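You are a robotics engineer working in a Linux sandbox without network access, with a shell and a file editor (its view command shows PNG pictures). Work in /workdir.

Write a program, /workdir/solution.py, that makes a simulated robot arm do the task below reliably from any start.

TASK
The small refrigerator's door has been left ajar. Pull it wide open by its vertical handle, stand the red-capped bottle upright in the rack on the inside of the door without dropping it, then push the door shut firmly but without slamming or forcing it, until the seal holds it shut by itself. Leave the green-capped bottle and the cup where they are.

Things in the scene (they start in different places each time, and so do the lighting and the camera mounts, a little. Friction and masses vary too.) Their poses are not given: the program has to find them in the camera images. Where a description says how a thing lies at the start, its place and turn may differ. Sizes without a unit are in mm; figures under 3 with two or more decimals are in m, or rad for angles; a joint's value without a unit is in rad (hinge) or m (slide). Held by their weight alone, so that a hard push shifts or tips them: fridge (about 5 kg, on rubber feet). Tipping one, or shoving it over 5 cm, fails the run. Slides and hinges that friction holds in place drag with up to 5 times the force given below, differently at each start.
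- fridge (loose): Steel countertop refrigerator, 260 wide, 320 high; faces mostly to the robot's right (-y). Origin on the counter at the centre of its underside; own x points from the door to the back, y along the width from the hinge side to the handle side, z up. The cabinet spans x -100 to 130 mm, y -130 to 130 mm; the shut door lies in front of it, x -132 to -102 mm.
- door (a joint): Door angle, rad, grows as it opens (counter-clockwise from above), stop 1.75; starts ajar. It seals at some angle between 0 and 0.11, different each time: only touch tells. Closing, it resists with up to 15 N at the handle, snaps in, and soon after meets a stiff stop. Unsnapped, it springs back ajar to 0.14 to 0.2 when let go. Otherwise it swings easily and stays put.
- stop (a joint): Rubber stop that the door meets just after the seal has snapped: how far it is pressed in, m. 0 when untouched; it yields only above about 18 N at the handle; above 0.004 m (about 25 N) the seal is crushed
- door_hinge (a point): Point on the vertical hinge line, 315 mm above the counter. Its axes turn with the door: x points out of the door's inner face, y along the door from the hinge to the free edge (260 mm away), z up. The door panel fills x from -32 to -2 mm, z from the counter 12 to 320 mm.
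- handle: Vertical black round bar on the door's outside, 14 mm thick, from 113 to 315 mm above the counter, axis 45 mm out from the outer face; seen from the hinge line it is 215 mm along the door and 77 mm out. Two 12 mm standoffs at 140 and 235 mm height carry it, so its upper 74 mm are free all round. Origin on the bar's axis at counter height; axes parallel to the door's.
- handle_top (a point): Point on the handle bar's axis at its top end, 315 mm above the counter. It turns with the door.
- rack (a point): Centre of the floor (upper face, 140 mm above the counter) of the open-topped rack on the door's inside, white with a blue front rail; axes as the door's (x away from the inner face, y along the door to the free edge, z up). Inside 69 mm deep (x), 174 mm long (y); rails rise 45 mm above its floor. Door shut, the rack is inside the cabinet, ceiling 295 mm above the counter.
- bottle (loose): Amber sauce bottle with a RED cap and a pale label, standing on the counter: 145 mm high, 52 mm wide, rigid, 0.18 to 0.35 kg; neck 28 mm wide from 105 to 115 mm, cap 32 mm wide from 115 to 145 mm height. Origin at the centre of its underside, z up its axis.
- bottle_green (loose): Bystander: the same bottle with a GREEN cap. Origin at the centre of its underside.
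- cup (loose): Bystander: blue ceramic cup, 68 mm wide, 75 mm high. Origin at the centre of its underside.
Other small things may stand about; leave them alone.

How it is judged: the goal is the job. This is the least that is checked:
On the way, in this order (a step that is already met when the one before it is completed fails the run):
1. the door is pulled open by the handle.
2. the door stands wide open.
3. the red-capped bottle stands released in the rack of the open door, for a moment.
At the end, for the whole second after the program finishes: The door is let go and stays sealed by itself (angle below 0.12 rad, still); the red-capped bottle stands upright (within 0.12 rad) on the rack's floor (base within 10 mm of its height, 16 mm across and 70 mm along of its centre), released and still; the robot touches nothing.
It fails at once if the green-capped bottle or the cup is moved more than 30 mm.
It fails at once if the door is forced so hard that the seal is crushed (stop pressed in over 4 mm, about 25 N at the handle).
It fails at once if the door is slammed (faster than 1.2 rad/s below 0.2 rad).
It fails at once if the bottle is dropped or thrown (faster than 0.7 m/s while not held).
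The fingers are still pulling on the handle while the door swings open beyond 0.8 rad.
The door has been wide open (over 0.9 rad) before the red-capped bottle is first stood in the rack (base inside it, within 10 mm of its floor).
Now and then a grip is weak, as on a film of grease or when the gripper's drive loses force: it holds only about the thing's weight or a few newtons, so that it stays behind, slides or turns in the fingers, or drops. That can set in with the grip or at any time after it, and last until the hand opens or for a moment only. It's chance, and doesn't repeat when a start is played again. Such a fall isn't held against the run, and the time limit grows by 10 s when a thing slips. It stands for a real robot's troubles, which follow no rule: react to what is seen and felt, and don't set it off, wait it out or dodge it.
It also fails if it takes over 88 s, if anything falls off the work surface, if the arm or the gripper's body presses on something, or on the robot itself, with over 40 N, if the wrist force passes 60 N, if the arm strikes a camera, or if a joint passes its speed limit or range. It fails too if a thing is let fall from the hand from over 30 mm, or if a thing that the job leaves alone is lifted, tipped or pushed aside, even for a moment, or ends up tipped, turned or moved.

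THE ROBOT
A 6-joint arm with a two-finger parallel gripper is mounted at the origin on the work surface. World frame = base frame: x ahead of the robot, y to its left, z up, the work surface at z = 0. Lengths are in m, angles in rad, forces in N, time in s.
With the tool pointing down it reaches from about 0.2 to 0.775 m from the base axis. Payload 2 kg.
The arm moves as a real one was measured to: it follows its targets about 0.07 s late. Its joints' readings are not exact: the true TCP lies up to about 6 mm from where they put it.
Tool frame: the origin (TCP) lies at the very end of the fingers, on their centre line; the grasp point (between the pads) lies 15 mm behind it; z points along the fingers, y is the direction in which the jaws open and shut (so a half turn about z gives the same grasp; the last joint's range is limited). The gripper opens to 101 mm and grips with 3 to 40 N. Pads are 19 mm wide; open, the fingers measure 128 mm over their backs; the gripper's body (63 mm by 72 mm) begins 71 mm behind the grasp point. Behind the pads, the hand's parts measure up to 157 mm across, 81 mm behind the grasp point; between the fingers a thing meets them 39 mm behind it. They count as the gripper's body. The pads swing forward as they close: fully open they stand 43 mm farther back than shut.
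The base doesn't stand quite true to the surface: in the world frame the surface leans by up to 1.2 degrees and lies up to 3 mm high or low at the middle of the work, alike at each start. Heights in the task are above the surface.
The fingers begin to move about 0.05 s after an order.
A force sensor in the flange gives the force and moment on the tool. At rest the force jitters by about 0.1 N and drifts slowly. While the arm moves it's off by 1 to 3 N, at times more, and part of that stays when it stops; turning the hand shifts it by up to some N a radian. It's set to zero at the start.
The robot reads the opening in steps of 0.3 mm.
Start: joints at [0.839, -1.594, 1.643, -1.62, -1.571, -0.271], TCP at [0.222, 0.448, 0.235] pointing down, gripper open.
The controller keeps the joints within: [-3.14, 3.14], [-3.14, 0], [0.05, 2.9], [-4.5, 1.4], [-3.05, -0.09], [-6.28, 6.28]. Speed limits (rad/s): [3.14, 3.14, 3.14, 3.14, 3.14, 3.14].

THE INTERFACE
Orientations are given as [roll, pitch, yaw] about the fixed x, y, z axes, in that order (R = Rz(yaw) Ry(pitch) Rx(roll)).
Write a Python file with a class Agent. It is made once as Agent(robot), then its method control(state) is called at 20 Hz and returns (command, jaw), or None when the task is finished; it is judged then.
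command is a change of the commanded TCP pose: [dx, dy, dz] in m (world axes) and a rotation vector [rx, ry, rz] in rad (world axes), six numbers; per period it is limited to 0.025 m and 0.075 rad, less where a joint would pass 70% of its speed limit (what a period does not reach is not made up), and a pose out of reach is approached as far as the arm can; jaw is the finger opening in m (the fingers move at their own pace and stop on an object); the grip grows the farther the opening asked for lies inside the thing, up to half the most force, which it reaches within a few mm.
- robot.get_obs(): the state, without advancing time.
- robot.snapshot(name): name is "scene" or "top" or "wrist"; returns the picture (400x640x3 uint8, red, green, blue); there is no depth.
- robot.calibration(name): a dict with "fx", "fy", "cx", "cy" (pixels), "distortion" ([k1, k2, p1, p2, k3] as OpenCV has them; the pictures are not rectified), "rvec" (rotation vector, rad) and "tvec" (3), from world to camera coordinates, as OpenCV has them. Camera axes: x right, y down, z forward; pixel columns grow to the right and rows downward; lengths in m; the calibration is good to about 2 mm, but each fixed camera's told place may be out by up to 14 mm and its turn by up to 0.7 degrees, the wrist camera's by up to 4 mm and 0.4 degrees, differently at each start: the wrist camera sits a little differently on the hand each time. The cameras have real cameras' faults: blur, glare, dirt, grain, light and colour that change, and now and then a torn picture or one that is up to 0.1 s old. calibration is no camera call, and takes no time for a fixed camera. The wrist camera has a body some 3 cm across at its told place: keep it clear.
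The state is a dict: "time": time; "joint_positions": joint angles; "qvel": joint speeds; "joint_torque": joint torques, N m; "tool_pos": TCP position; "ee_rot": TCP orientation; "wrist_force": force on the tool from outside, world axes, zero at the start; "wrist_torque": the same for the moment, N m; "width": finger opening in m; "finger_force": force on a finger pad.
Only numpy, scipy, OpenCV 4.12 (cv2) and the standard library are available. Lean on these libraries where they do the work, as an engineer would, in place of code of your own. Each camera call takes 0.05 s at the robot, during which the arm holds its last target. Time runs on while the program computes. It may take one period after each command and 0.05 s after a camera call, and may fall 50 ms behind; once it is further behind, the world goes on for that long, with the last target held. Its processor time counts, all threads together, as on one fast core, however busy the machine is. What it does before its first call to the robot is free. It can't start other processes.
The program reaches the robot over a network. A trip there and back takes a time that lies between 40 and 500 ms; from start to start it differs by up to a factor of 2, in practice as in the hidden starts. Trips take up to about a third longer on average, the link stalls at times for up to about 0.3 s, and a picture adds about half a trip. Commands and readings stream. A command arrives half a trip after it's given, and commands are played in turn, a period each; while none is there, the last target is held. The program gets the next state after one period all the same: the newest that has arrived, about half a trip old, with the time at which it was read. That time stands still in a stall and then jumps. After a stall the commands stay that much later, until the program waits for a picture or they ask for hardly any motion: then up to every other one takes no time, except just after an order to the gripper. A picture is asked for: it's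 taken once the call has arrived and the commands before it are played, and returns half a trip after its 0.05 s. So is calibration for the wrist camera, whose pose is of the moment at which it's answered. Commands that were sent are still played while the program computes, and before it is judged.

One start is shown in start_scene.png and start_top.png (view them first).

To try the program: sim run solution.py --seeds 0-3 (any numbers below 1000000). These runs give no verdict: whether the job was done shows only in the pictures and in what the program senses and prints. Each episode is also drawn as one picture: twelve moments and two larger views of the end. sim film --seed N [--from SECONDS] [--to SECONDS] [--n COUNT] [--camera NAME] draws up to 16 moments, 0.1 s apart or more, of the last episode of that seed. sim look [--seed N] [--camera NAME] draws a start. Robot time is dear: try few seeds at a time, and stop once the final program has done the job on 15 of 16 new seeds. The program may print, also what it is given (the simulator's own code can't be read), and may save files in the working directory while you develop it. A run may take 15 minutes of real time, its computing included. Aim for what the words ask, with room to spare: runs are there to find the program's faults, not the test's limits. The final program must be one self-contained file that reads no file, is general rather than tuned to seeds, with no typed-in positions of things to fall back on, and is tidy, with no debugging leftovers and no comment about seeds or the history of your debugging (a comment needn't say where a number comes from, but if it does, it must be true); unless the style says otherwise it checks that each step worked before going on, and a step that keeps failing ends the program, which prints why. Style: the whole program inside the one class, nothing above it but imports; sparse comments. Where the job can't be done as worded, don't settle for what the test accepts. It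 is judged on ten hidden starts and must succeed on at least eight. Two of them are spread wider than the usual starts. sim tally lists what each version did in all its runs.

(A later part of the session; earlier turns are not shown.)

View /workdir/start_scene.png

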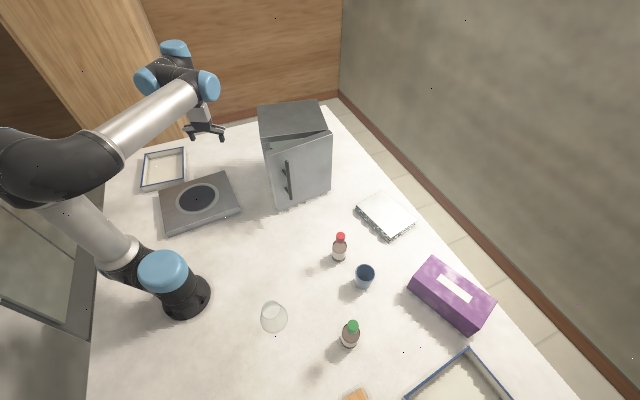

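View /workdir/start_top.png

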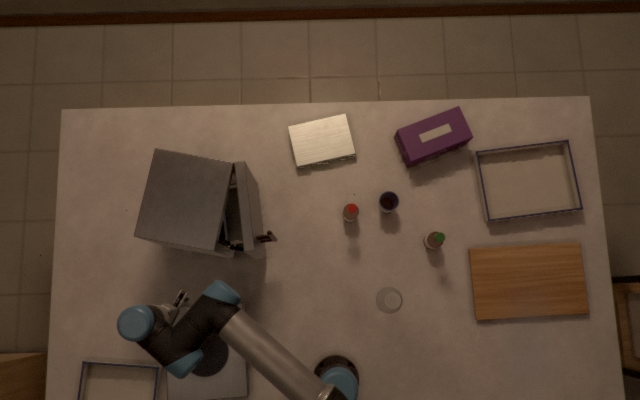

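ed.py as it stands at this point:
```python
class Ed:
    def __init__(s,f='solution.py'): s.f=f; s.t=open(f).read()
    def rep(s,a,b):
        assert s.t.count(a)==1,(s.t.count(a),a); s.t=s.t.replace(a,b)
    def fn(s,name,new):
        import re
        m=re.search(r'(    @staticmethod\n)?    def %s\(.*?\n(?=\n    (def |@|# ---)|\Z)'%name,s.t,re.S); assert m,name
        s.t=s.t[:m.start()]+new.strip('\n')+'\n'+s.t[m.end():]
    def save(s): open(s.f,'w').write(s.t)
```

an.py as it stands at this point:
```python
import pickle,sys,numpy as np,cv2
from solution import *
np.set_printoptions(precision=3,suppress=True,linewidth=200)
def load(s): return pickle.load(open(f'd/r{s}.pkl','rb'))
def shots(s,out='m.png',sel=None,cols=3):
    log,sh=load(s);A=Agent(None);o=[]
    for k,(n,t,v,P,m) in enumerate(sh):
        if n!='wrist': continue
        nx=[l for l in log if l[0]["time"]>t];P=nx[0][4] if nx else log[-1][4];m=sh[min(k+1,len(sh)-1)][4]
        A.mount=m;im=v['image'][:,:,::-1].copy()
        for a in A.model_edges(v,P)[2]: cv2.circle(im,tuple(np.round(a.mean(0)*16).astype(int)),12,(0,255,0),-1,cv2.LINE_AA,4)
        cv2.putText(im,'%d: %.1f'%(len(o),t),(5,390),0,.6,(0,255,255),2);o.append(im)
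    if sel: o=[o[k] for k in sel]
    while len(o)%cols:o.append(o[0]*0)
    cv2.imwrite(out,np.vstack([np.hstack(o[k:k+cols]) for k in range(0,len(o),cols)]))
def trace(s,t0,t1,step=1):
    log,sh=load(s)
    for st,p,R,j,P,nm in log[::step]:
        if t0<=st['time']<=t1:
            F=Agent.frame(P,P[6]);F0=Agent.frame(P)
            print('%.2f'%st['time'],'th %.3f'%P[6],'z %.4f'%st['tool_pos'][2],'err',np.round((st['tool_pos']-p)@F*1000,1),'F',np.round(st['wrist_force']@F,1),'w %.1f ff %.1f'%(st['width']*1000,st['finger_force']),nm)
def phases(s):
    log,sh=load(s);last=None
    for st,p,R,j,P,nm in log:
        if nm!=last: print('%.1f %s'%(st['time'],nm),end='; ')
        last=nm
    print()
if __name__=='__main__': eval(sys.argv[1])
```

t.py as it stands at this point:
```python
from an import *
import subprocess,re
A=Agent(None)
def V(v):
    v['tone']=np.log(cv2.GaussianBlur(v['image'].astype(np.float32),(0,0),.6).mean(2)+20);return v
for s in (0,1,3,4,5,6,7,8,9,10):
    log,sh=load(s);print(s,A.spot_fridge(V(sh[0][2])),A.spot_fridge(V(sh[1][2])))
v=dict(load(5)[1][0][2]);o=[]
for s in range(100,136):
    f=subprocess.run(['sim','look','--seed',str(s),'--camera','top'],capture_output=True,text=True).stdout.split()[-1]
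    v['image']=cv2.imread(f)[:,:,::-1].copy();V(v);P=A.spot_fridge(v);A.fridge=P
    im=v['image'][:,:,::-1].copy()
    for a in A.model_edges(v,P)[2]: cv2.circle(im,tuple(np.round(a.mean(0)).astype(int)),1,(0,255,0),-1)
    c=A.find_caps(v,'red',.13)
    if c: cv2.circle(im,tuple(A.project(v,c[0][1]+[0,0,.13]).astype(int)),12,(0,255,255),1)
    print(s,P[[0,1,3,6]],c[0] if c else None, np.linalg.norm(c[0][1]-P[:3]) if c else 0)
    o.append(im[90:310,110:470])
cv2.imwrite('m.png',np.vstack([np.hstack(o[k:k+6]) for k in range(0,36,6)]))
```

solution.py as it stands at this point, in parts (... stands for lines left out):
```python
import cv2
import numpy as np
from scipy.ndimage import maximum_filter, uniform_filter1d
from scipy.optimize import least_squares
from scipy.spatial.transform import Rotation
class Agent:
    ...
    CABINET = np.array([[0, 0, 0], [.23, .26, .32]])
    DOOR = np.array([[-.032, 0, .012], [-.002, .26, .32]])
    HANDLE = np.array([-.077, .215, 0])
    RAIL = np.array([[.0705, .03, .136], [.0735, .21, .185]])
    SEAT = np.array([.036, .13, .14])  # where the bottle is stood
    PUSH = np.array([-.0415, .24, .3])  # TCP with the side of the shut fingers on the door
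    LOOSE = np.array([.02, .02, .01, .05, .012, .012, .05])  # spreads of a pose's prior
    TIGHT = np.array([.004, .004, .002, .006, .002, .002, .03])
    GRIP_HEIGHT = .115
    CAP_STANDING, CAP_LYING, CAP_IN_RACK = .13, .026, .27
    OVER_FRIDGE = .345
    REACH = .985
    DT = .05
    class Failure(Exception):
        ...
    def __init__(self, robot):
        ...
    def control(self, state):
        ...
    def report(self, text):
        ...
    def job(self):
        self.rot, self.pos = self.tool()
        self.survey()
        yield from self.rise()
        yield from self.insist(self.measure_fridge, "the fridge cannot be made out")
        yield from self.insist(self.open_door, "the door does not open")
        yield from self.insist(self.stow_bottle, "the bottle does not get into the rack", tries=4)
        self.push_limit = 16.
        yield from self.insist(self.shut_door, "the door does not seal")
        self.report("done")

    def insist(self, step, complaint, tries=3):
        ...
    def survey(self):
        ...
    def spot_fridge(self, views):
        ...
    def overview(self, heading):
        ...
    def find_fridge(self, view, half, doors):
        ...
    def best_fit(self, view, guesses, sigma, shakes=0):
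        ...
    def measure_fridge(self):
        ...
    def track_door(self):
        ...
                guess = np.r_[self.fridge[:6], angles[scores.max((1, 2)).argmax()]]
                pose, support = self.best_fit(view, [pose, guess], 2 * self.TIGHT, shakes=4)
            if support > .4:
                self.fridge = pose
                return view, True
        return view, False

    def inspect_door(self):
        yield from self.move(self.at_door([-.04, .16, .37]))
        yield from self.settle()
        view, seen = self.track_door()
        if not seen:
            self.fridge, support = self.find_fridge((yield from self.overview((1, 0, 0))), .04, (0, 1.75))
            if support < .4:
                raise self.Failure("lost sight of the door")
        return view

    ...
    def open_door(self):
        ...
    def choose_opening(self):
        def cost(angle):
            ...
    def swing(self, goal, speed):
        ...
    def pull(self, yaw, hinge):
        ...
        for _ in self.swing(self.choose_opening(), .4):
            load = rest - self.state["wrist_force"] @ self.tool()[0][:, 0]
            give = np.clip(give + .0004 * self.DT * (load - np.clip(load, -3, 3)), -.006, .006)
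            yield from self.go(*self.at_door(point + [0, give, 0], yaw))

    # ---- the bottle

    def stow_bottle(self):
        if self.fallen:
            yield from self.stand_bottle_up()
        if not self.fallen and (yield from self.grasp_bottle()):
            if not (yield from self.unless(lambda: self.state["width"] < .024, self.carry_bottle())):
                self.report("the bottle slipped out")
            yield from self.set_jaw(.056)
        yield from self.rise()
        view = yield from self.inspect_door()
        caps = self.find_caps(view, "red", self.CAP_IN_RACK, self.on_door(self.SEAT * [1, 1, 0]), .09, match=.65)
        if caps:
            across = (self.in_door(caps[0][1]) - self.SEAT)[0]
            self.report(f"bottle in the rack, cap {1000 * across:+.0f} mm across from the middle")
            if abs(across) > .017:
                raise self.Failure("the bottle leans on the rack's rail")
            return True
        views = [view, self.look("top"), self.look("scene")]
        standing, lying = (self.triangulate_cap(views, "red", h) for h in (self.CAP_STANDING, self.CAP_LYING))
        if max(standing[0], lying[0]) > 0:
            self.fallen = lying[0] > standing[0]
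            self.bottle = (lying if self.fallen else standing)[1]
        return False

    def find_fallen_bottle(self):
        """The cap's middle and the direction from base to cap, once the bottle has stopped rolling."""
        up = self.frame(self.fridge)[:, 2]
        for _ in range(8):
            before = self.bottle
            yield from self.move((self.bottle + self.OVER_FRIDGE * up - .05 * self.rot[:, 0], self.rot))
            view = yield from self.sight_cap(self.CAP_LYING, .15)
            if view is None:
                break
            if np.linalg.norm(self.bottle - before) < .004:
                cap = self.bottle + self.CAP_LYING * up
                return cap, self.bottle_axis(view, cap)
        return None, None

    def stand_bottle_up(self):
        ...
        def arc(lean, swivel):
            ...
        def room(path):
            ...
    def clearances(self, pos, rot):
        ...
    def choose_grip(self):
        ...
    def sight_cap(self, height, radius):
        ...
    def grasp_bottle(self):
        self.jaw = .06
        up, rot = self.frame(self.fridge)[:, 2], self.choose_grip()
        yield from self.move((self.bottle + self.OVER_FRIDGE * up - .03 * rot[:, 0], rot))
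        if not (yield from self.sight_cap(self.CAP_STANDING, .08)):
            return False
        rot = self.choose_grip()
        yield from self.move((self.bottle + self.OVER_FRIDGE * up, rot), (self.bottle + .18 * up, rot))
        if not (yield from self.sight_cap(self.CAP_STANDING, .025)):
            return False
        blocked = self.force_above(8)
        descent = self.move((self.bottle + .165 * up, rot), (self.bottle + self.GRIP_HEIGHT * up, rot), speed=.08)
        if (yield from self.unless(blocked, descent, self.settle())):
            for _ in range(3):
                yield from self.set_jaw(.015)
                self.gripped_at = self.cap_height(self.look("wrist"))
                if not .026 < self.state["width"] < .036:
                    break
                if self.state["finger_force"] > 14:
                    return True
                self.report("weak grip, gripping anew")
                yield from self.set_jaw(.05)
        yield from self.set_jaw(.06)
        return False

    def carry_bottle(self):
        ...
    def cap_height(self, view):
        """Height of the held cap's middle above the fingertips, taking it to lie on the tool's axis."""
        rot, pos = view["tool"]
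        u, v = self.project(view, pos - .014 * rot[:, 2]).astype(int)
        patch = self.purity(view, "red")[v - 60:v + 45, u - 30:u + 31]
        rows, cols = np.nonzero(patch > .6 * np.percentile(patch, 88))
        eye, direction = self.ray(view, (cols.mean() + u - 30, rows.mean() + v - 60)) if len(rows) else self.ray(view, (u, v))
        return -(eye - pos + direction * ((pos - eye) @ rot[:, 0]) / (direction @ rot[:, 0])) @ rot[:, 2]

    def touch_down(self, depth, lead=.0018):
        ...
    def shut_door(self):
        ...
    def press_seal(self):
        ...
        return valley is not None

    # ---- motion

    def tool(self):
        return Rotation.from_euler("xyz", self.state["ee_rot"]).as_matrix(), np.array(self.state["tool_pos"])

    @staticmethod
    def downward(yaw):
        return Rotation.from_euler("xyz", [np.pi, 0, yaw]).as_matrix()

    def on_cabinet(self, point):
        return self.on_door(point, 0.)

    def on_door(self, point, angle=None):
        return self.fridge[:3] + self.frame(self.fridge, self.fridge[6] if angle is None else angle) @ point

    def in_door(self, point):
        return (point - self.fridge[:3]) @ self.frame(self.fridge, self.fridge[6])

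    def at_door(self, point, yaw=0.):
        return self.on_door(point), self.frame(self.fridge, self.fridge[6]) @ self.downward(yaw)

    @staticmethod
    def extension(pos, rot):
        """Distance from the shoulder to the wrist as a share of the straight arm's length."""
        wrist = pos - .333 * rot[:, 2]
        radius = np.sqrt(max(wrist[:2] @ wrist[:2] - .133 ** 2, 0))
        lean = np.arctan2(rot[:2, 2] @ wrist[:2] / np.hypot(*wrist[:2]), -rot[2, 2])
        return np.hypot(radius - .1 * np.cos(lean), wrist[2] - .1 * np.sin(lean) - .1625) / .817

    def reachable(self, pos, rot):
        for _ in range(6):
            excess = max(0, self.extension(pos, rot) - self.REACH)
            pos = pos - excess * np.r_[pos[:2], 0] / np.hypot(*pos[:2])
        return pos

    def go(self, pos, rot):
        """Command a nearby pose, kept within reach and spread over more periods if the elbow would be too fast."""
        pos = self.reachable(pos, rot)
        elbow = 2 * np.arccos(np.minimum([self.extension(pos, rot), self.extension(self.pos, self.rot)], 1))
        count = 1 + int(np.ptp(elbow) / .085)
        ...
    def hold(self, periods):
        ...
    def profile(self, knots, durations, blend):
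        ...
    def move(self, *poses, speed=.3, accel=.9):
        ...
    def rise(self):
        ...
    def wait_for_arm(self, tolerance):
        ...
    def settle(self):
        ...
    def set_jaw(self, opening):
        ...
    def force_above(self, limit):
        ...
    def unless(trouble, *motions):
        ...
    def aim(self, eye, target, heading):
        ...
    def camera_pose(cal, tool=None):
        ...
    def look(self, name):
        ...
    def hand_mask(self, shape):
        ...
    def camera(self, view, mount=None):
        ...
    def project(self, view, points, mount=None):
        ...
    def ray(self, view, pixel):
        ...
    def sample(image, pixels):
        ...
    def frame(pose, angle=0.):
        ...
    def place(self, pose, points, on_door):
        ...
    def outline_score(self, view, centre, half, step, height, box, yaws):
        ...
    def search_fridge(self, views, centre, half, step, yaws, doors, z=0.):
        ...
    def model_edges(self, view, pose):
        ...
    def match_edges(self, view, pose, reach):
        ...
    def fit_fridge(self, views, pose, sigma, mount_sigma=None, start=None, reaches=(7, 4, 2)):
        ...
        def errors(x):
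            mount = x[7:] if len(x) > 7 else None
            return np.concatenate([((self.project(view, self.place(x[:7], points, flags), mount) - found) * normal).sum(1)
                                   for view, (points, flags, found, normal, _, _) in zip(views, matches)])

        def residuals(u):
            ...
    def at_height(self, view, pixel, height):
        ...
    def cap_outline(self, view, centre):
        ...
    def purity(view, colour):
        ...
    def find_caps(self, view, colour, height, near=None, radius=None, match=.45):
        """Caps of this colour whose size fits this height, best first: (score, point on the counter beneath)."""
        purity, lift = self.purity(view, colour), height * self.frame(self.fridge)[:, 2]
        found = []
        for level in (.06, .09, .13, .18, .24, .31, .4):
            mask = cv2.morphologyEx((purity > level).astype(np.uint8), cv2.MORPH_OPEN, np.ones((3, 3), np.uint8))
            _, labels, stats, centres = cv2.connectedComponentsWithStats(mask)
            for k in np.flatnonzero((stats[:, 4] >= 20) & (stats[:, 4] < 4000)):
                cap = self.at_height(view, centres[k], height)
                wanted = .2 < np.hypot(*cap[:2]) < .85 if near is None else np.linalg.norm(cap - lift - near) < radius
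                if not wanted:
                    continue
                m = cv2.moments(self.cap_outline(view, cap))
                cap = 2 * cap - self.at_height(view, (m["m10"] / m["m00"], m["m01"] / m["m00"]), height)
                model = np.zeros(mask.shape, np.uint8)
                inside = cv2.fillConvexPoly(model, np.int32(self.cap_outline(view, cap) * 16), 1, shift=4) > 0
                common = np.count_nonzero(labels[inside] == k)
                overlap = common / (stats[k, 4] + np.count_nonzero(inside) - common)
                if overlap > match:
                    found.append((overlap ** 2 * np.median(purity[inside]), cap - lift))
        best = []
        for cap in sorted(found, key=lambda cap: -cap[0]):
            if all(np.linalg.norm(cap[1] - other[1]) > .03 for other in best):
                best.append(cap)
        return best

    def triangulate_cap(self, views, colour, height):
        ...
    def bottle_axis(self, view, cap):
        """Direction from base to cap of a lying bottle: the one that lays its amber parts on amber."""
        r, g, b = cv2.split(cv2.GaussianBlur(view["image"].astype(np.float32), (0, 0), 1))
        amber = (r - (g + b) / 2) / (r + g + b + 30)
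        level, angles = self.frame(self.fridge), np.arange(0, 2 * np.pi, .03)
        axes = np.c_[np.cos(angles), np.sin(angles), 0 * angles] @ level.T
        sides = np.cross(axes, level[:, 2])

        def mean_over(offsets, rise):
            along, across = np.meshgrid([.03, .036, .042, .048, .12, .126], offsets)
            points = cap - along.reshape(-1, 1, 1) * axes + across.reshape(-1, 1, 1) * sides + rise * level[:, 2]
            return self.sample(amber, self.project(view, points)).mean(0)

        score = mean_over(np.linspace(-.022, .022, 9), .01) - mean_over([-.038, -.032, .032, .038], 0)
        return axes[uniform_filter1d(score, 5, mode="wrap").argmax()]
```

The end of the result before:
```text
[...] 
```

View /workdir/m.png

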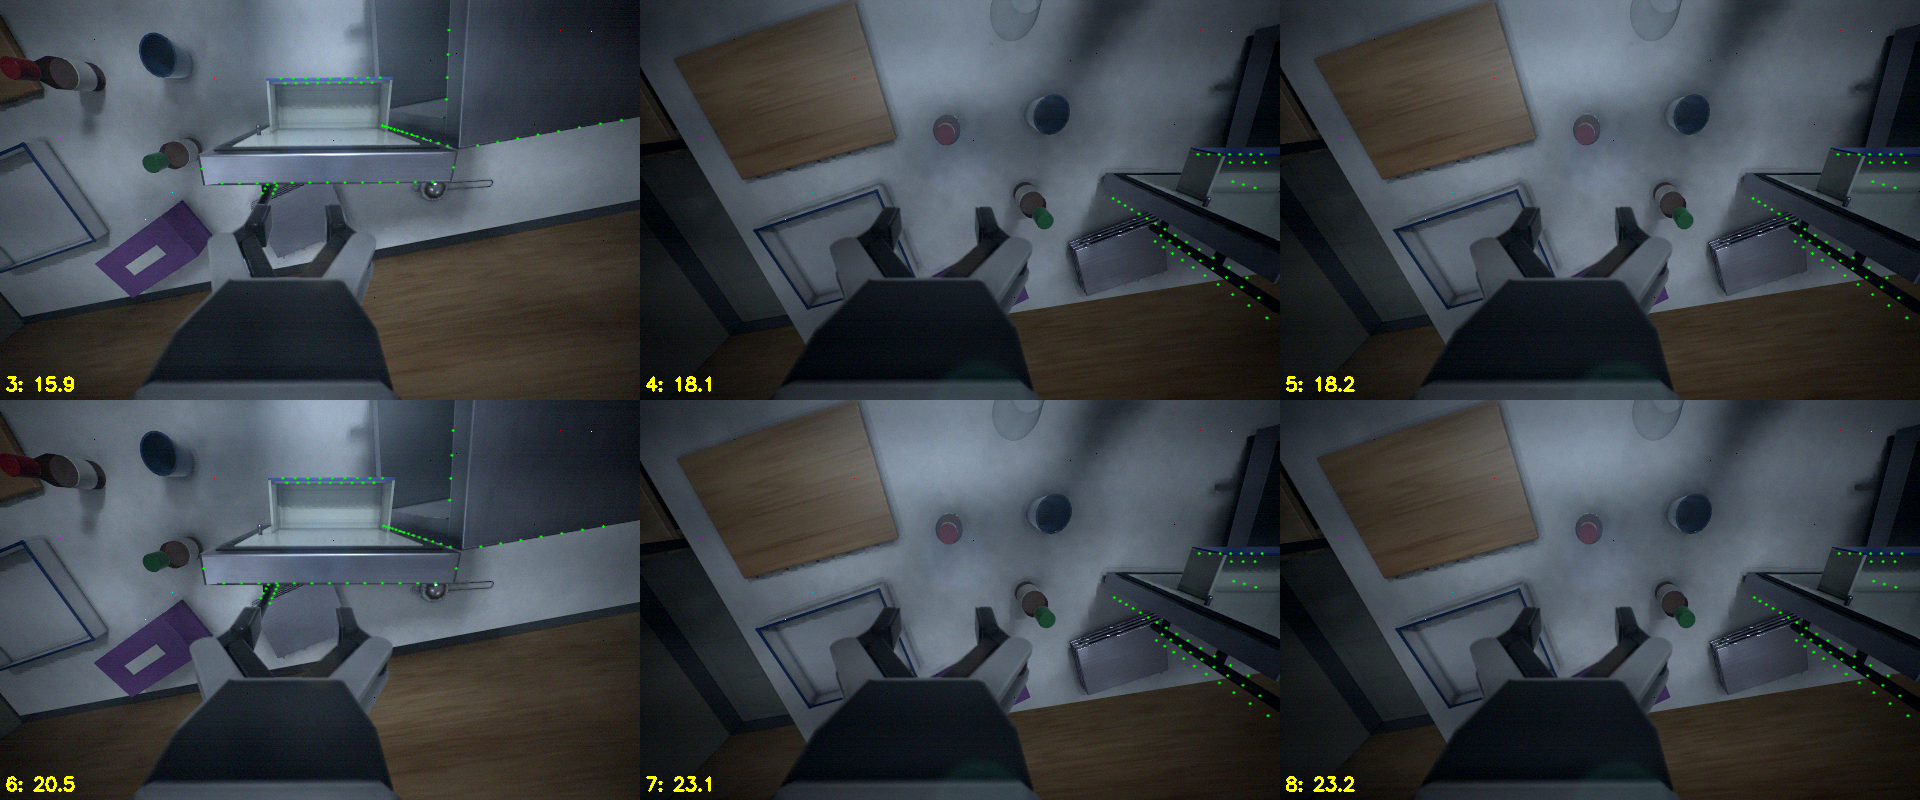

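```bash
cd /workdir; cp solution.py old.py; python3 - <<'E'
from ed import *
e=Ed()
e.fn('purity','''
    @staticmethod
    def channels(view):
        """Red, green and blue, smoothed and white-balanced on the picture's brighter part."""
        image = cv2.GaussianBlur(cv2.medianBlur(view["image"], 3).astype(np.float32), (0, 0), .6)
        pixels = image[::4, ::4].reshape(-1, 3)
        white = np.median(pixels[pixels.min(1) >= np.percentile(pixels.min(1), 65)], axis=0) + 1
        return cv2.split(image * (white.mean() / white))

    def purity(self, view, colour):
        r, g, b = self.channels(view)
        excess = np.minimum(r - 2 * g + b, r - 2 * b + g) if colour == "red" else 1.5 * np.minimum(g - r, g - b)
        return excess / (r + g + b + 30)
''')
e.rep("r, g, b = cv2.split(cv2.GaussianBlur(view[\"image\"].astype(np.float32), (0, 0), 1))","r, g, b = self.channels(view)")
e.rep("(.06, .09, .13,","(.025, .04, .06, .09, .13,")
e.fn('sight_cap','''
    def sight_cap(self, height, radius, sidesteps=(0,)):
        """Update the bottle's place from the wrist camera; a sidestep moves the cap out of glare or dirt."""
        start = self.pos
        for sidestep in sidesteps:
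            if sidestep:
                yield from self.move((start + sidestep * self.rot[:, 1], self.rot))
            yield from self.settle()
            view = self.look("wrist")
            caps = self.find_caps(view, "red", height, self.bottle, radius, match=.55)
            if caps:
                self.bottle = caps[0][1]
                return view
        return None
''')
e.rep("self.sight_cap(self.CAP_STANDING, .08)","self.sight_cap(self.CAP_STANDING, .08, (0, .07, -.07))")
e.rep("self.sight_cap(self.CAP_LYING, .15)","self.sight_cap(self.CAP_LYING, .15, (0, .08))")
e.rep("""        if not (yield from self.sight_cap(self.CAP_STANDING, .025)):
            return False
""","""        yield from self.sight_cap(self.CAP_STANDING, .015)
""")
e.rep("""    def inspect_door(self):
        yield from self.move(self.at_door([-.04, .16, .37]))""","""    def inspect_door(self, along=.16):
        yield from self.move(self.at_door([-.04, along, .37]))""")
e.fn('stow_bottle','''
    def stow_bottle(self):
        placed = False
        if self.fallen:
            yield from self.stand_bottle_up()
        if not self.fallen and (yield from self.grasp_bottle()):
            placed = yield from self.unless(lambda: self.state["width"] < .024, self.carry_bottle())
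            if not placed:
                self.report("the bottle slipped out")
            yield from self.set_jaw(.056)
        yield from self.rise()
        for along in (.16, .09, .22) if placed else (.16,):
            view = yield from self.inspect_door(along)
            caps = self.find_caps(view, "red", self.CAP_IN_RACK, self.on_door(self.SEAT * [1, 1, 0]), .09, match=.65)
            if caps:
                across = (self.in_door(caps[0][1]) - self.SEAT)[0]
                self.report(f"bottle in the rack, cap {1000 * across:+.0f} mm across from the middle")
                if abs(across) > .017:
                    raise self.Failure("the bottle leans on the rack's rail")
                return True
        views = [view, self.look("top"), self.look("scene")]
        standing, lying = (self.triangulate_cap(views, "red", h) for h in (self.CAP_STANDING, self.CAP_LYING))
        if max(standing[0], lying[0]) > 0:
            self.fallen = lying[0] > standing[0]
            self.bottle = (lying if self.fallen else standing)[1]
        return False
''')
e.rep("""        eye, direction = self.ray(view, (cols.mean() + u - 30, rows.mean() + v - 60)) if len(rows) else self.ray(view, (u, v))
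""","""        eye, direction = self.ray(view, (cols.mean() + u - 30, rows.mean() + v - 60) if len(rows) else (u, v))
""")
e.rep("""            return np.concatenate([((self.project(view, self.place(x[:7], points, flags), mount) - found) * normal).sum(1)
                                   for view, (points, flags, found, normal, _, _) in zip(views, matches)])
""","""            return np.concatenate([(self.project(view, self.place(x[:7], points, flags), mount) - found) * normal
                                   for view, (points, flags, found, normal, _, _) in zip(views, matches)]).sum(1)
""")
e.save()
E
cat > t.py <<'E'
from an import *
import old,time,glob
for s in (2004,1,2,3,4,5,6,7,8,117,119,123,9,10):
    log,sh=load(s);print('seed',s)
    for A in (old.Agent(None),Agent(None)):
        A.fridge=log[0][4];A.mount=np.zeros(6);t=time.process_time()
        vs=[sh[0][2],sh[1][2]];r=A.triangulate_cap(vs,'red',.13);g=A.triangulate_cap(vs,'green',.13);t=time.process_time()-t
        o='  %.2f %s g%s t%.2f'%(r[0],r[1][:2],g[1][:2],t)
        A.mount=sh[6][4];A.fridge=sh[6][3]
        for k in (6,7):
            c=A.find_caps(sh[k][2],'red',.13,r[1],.08,match=.55);o+=' | '+' '.join('%.2f %s'%(a,np.round(b[:2]*1000,1)) for a,b in c)
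        for k in (5,-2):
            A.fridge=sh[k][3]
            c=A.find_caps(sh[k][2],'red',.27,A.on_door(A.SEAT*[1,1,0]),.09,match=.65);o+=' | rack '+' '.join('%.2f %.1f'%(a,1000*(A.in_door(b)-A.SEAT)[0]) for a,b in c)
        print(o)
        if s in(9,10):
            k=[i for i,x in enumerate(sh) if x[0]=='scene'][1];A.fridge=sh[k][3];vs=[x[2] for x in sh[k-2:k+1]]
            st,ly=A.triangulate_cap(vs,'red',.13),A.triangulate_cap(vs,'red',.026);c=A.find_caps(sh[k+2][2],'red',.026,ly[1],.15,match=.55)
            print('    ',st,ly,c,A.bottle_axis(sh[k+2][2],c[0][1]+[0,0,.026]))
E
python3 t.py
```

```text
seed 2004
  0.36 [ 0.419 -0.35 ] g[ 0.6   -0.193] t0.09 |  |  | rack  | rack 
  0.29 [ 0.419 -0.35 ] g[ 0.602 -0.196] t0.14 |  |  | rack  | rack 
seed 1
  0.26 [ 0.551 -0.07 ] g[ 0.428 -0.321] t0.07 | 0.37 [556.9 -83.8] | 0.31 [557.3 -82.9] | rack  | rack 0.41 0.6
  0.27 [ 0.551 -0.07 ] g[ 0.426 -0.318] t0.12 | 0.38 [557.3 -83.8] | 0.30 [556.8 -82.4] | rack  | rack 0.42 0.6
seed 2
  0.24 [ 0.558 -0.117] g[ 0.434 -0.264] t0.07 | 0.29 [ 548.9 -124.8] | 0.20 [ 546.8 -124.8] | rack  | rack 0.34 -3.9
  0.26 [ 0.557 -0.117] g[ 0.433 -0.264] t0.11 | 0.29 [ 548.7 -125. ] | 0.17 [ 547.8 -124.9] | rack  | rack 0.33 -3.9
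seed 3
  0.32 [ 0.531 -0.294] g[ 0.598 -0.241] t0.10 | 0.41 [ 529.3 -290.9] | 0.37 [ 527.2 -289.1] | rack  | rack 0.37 -2.8
  0.29 [ 0.531 -0.294] g[ 0.599 -0.238] t0.10 | 0.39 [ 529.5 -291. ] | 0.33 [ 527.3 -289.2] | rack  | rack 0.35 -2.8
seed 4
  0.38 [ 0.455 -0.133] g[ 0.404 -0.277] t0.09 | 0.30 [ 464.3 -143.3] | 0.30 [ 463.6 -141.4] | rack  | rack 0.35 -0.5
  0.36 [ 0.456 -0.134] g[ 0.404 -0.278] t0.14 | 0.30 [ 464.3 -143.3] | 0.31 [ 463.4 -141.5] | rack  | rack 0.35 -0.5
seed 5
  0.30 [ 0.623 -0.116] g[ 0.486 -0.08 ] t0.09 | 0.57 [ 623.8 -118.8] | 0.36 [ 621.4 -115.9] | rack  | rack 0.45 -1.7
  0.33 [ 0.622 -0.116] g[ 0.485 -0.08 ] t0.13 | 0.57 [ 623.5 -118.4] | 0.38 [ 623.1 -117.8] | rack  | rack 0.43 -1.6
seed 6
  0.41 [ 0.641 -0.291] g[ 0.38  -0.254] t0.09 | 0.14 [ 632.7 -298.1] | 0.08 [ 633.7 -297.8] | rack  | rack 0.31 2.0
  0.35 [ 0.64  -0.291] g[ 0.379 -0.26 ] t0.13 | 0.13 [ 632.3 -298. ] | 0.07 [ 632.  -297.7] | rack  | rack 0.30 2.0
seed 7
  0.34 [ 0.419 -0.215] g[ 0.588 -0.18 ] t0.08 | 0.28 [ 415.6 -219.1] | 0.23 [ 413.6 -217.1] | rack  | rack 0.30 -1.3
  0.30 [ 0.419 -0.215] g[ 0.589 -0.182] t0.12 | 0.35 [ 415.1 -218.7] | 0.30 [ 413.  -216.5] | rack  | rack 0.34 -1.2
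seed 8
  0.34 [ 0.476 -0.318] g[ 0.418 -0.367] t0.08 | 0.36 [ 468.5 -311. ] | 0.29 [ 467.4 -310.4] | rack  | rack 0.39 -2.0
  0.33 [ 0.476 -0.318] g[ 0.415 -0.369] t0.14 | 0.31 [ 468.5 -311. ] | 0.25 [ 467.4 -310.4] | rack  | rack 0.36 -2.0
seed 117
  0.24 [ 0.528 -0.154] g[ 0.58  -0.229] t0.08 | 0.21 [ 538.5 -157.6] | 0.15 [ 538.6 -158.3] | rack  | rack 0.33 2.4
  0.29 [ 0.527 -0.155] g[ 0.58  -0.229] t0.12 | 0.23 [ 538.1 -156.9] | 0.19 [ 538.4 -157.1] 0.01 [ 573.2 -195.7] | rack  | rack 0.33 2.5
seed 119
  0.34 [ 0.59  -0.091] g[ 0.64  -0.201] t0.08 | 0.28 [ 592.2 -101.7] | 0.35 [ 591.8 -101.7] | rack  | rack 0.33 -2.7
  0.34 [ 0.59  -0.092] g[ 0.641 -0.196] t0.14 | 0.26 [ 591.9 -101.7] | 0.33 [ 591.9 -101.5] | rack  | rack 0.32 -2.7
seed 123
  0.28 [ 0.374 -0.227] g[ 0.449 -0.35 ] t0.06 | 0.43 [ 360.9 -239.5] | 0.43 [ 361.9 -237.8] | rack  | rack 0.38 1.6
  0.29 [ 0.375 -0.227] g[ 0.447 -0.35 ] t0.08 | 0.40 [ 360.9 -239. ] | 0.41 [ 361.9 -237.8] | rack  | rack 0.36 1.6
seed 9
  0.33 [ 0.571 -0.01 ] g[ 0.56  -0.191] t0.09 | 0.26 [564.6 -19.7] | 0.22 [563.  -18.3] | rack  | rack 0.30 0.4
     (np.float64(0.11990567065640706), array([ 0.398, -0.066,  0.001])) (np.float64(0.23557880117023722), array([ 0.403, -0.066,  0.001])) [(np.float64(0.1800590344947647), array([ 0.387, -0.075,  0.001]))] [-0.9   -0.436 -0.001]
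  0.29 [ 0.571 -0.01 ] g[ 0.557 -0.189] t0.14 | 0.22 [564.7 -19.7] | 0.17 [563.3 -18.6] | rack  | rack 0.27 0.4
     (np.float64(0.11913715368968084), array([ 0.398, -0.065,  0.001])) (np.float64(0.21539940296996585), array([ 0.403, -0.066,  0.001])) [(np.float64(0.1473400610934436), array([ 0.387, -0.074,  0.001]))] [-0.9   -0.436 -0.001]
seed 10
  0.33 [ 0.56  -0.248] g[ 0.431 -0.317] t0.06 | 0.31 [ 557.8 -260. ] | 0.37 [ 559.4 -258.9] | rack  | rack 0.38 1.4
     (np.float64(0.10666102263132578), array([ 0.699, -0.017, -0.005])) (np.float64(0.15183645276276922), array([ 0.742, -0.016, -0.005])) [(np.float64(0.2442115756983137), array([ 0.737, -0.03 , -0.005]))] [ 0.626  0.78  -0.002]
  0.33 [ 0.561 -0.248] g[ 0.428 -0.318] t0.11 | 0.30 [ 557.6 -259.5] | 0.36 [ 559.  -258.7] | rack  | rack 0.37 1.4
     (np.float64(0.07085729559522917), array([ 0.678, -0.015, -0.005])) (np.float64(0.11894524160650946), array([ 0.742, -0.015, -0.005])) [(np.float64(0.22339525529929416), array([ 0.737, -0.03 , -0.005]))] [ 0.626  0.78  -0.002]
```

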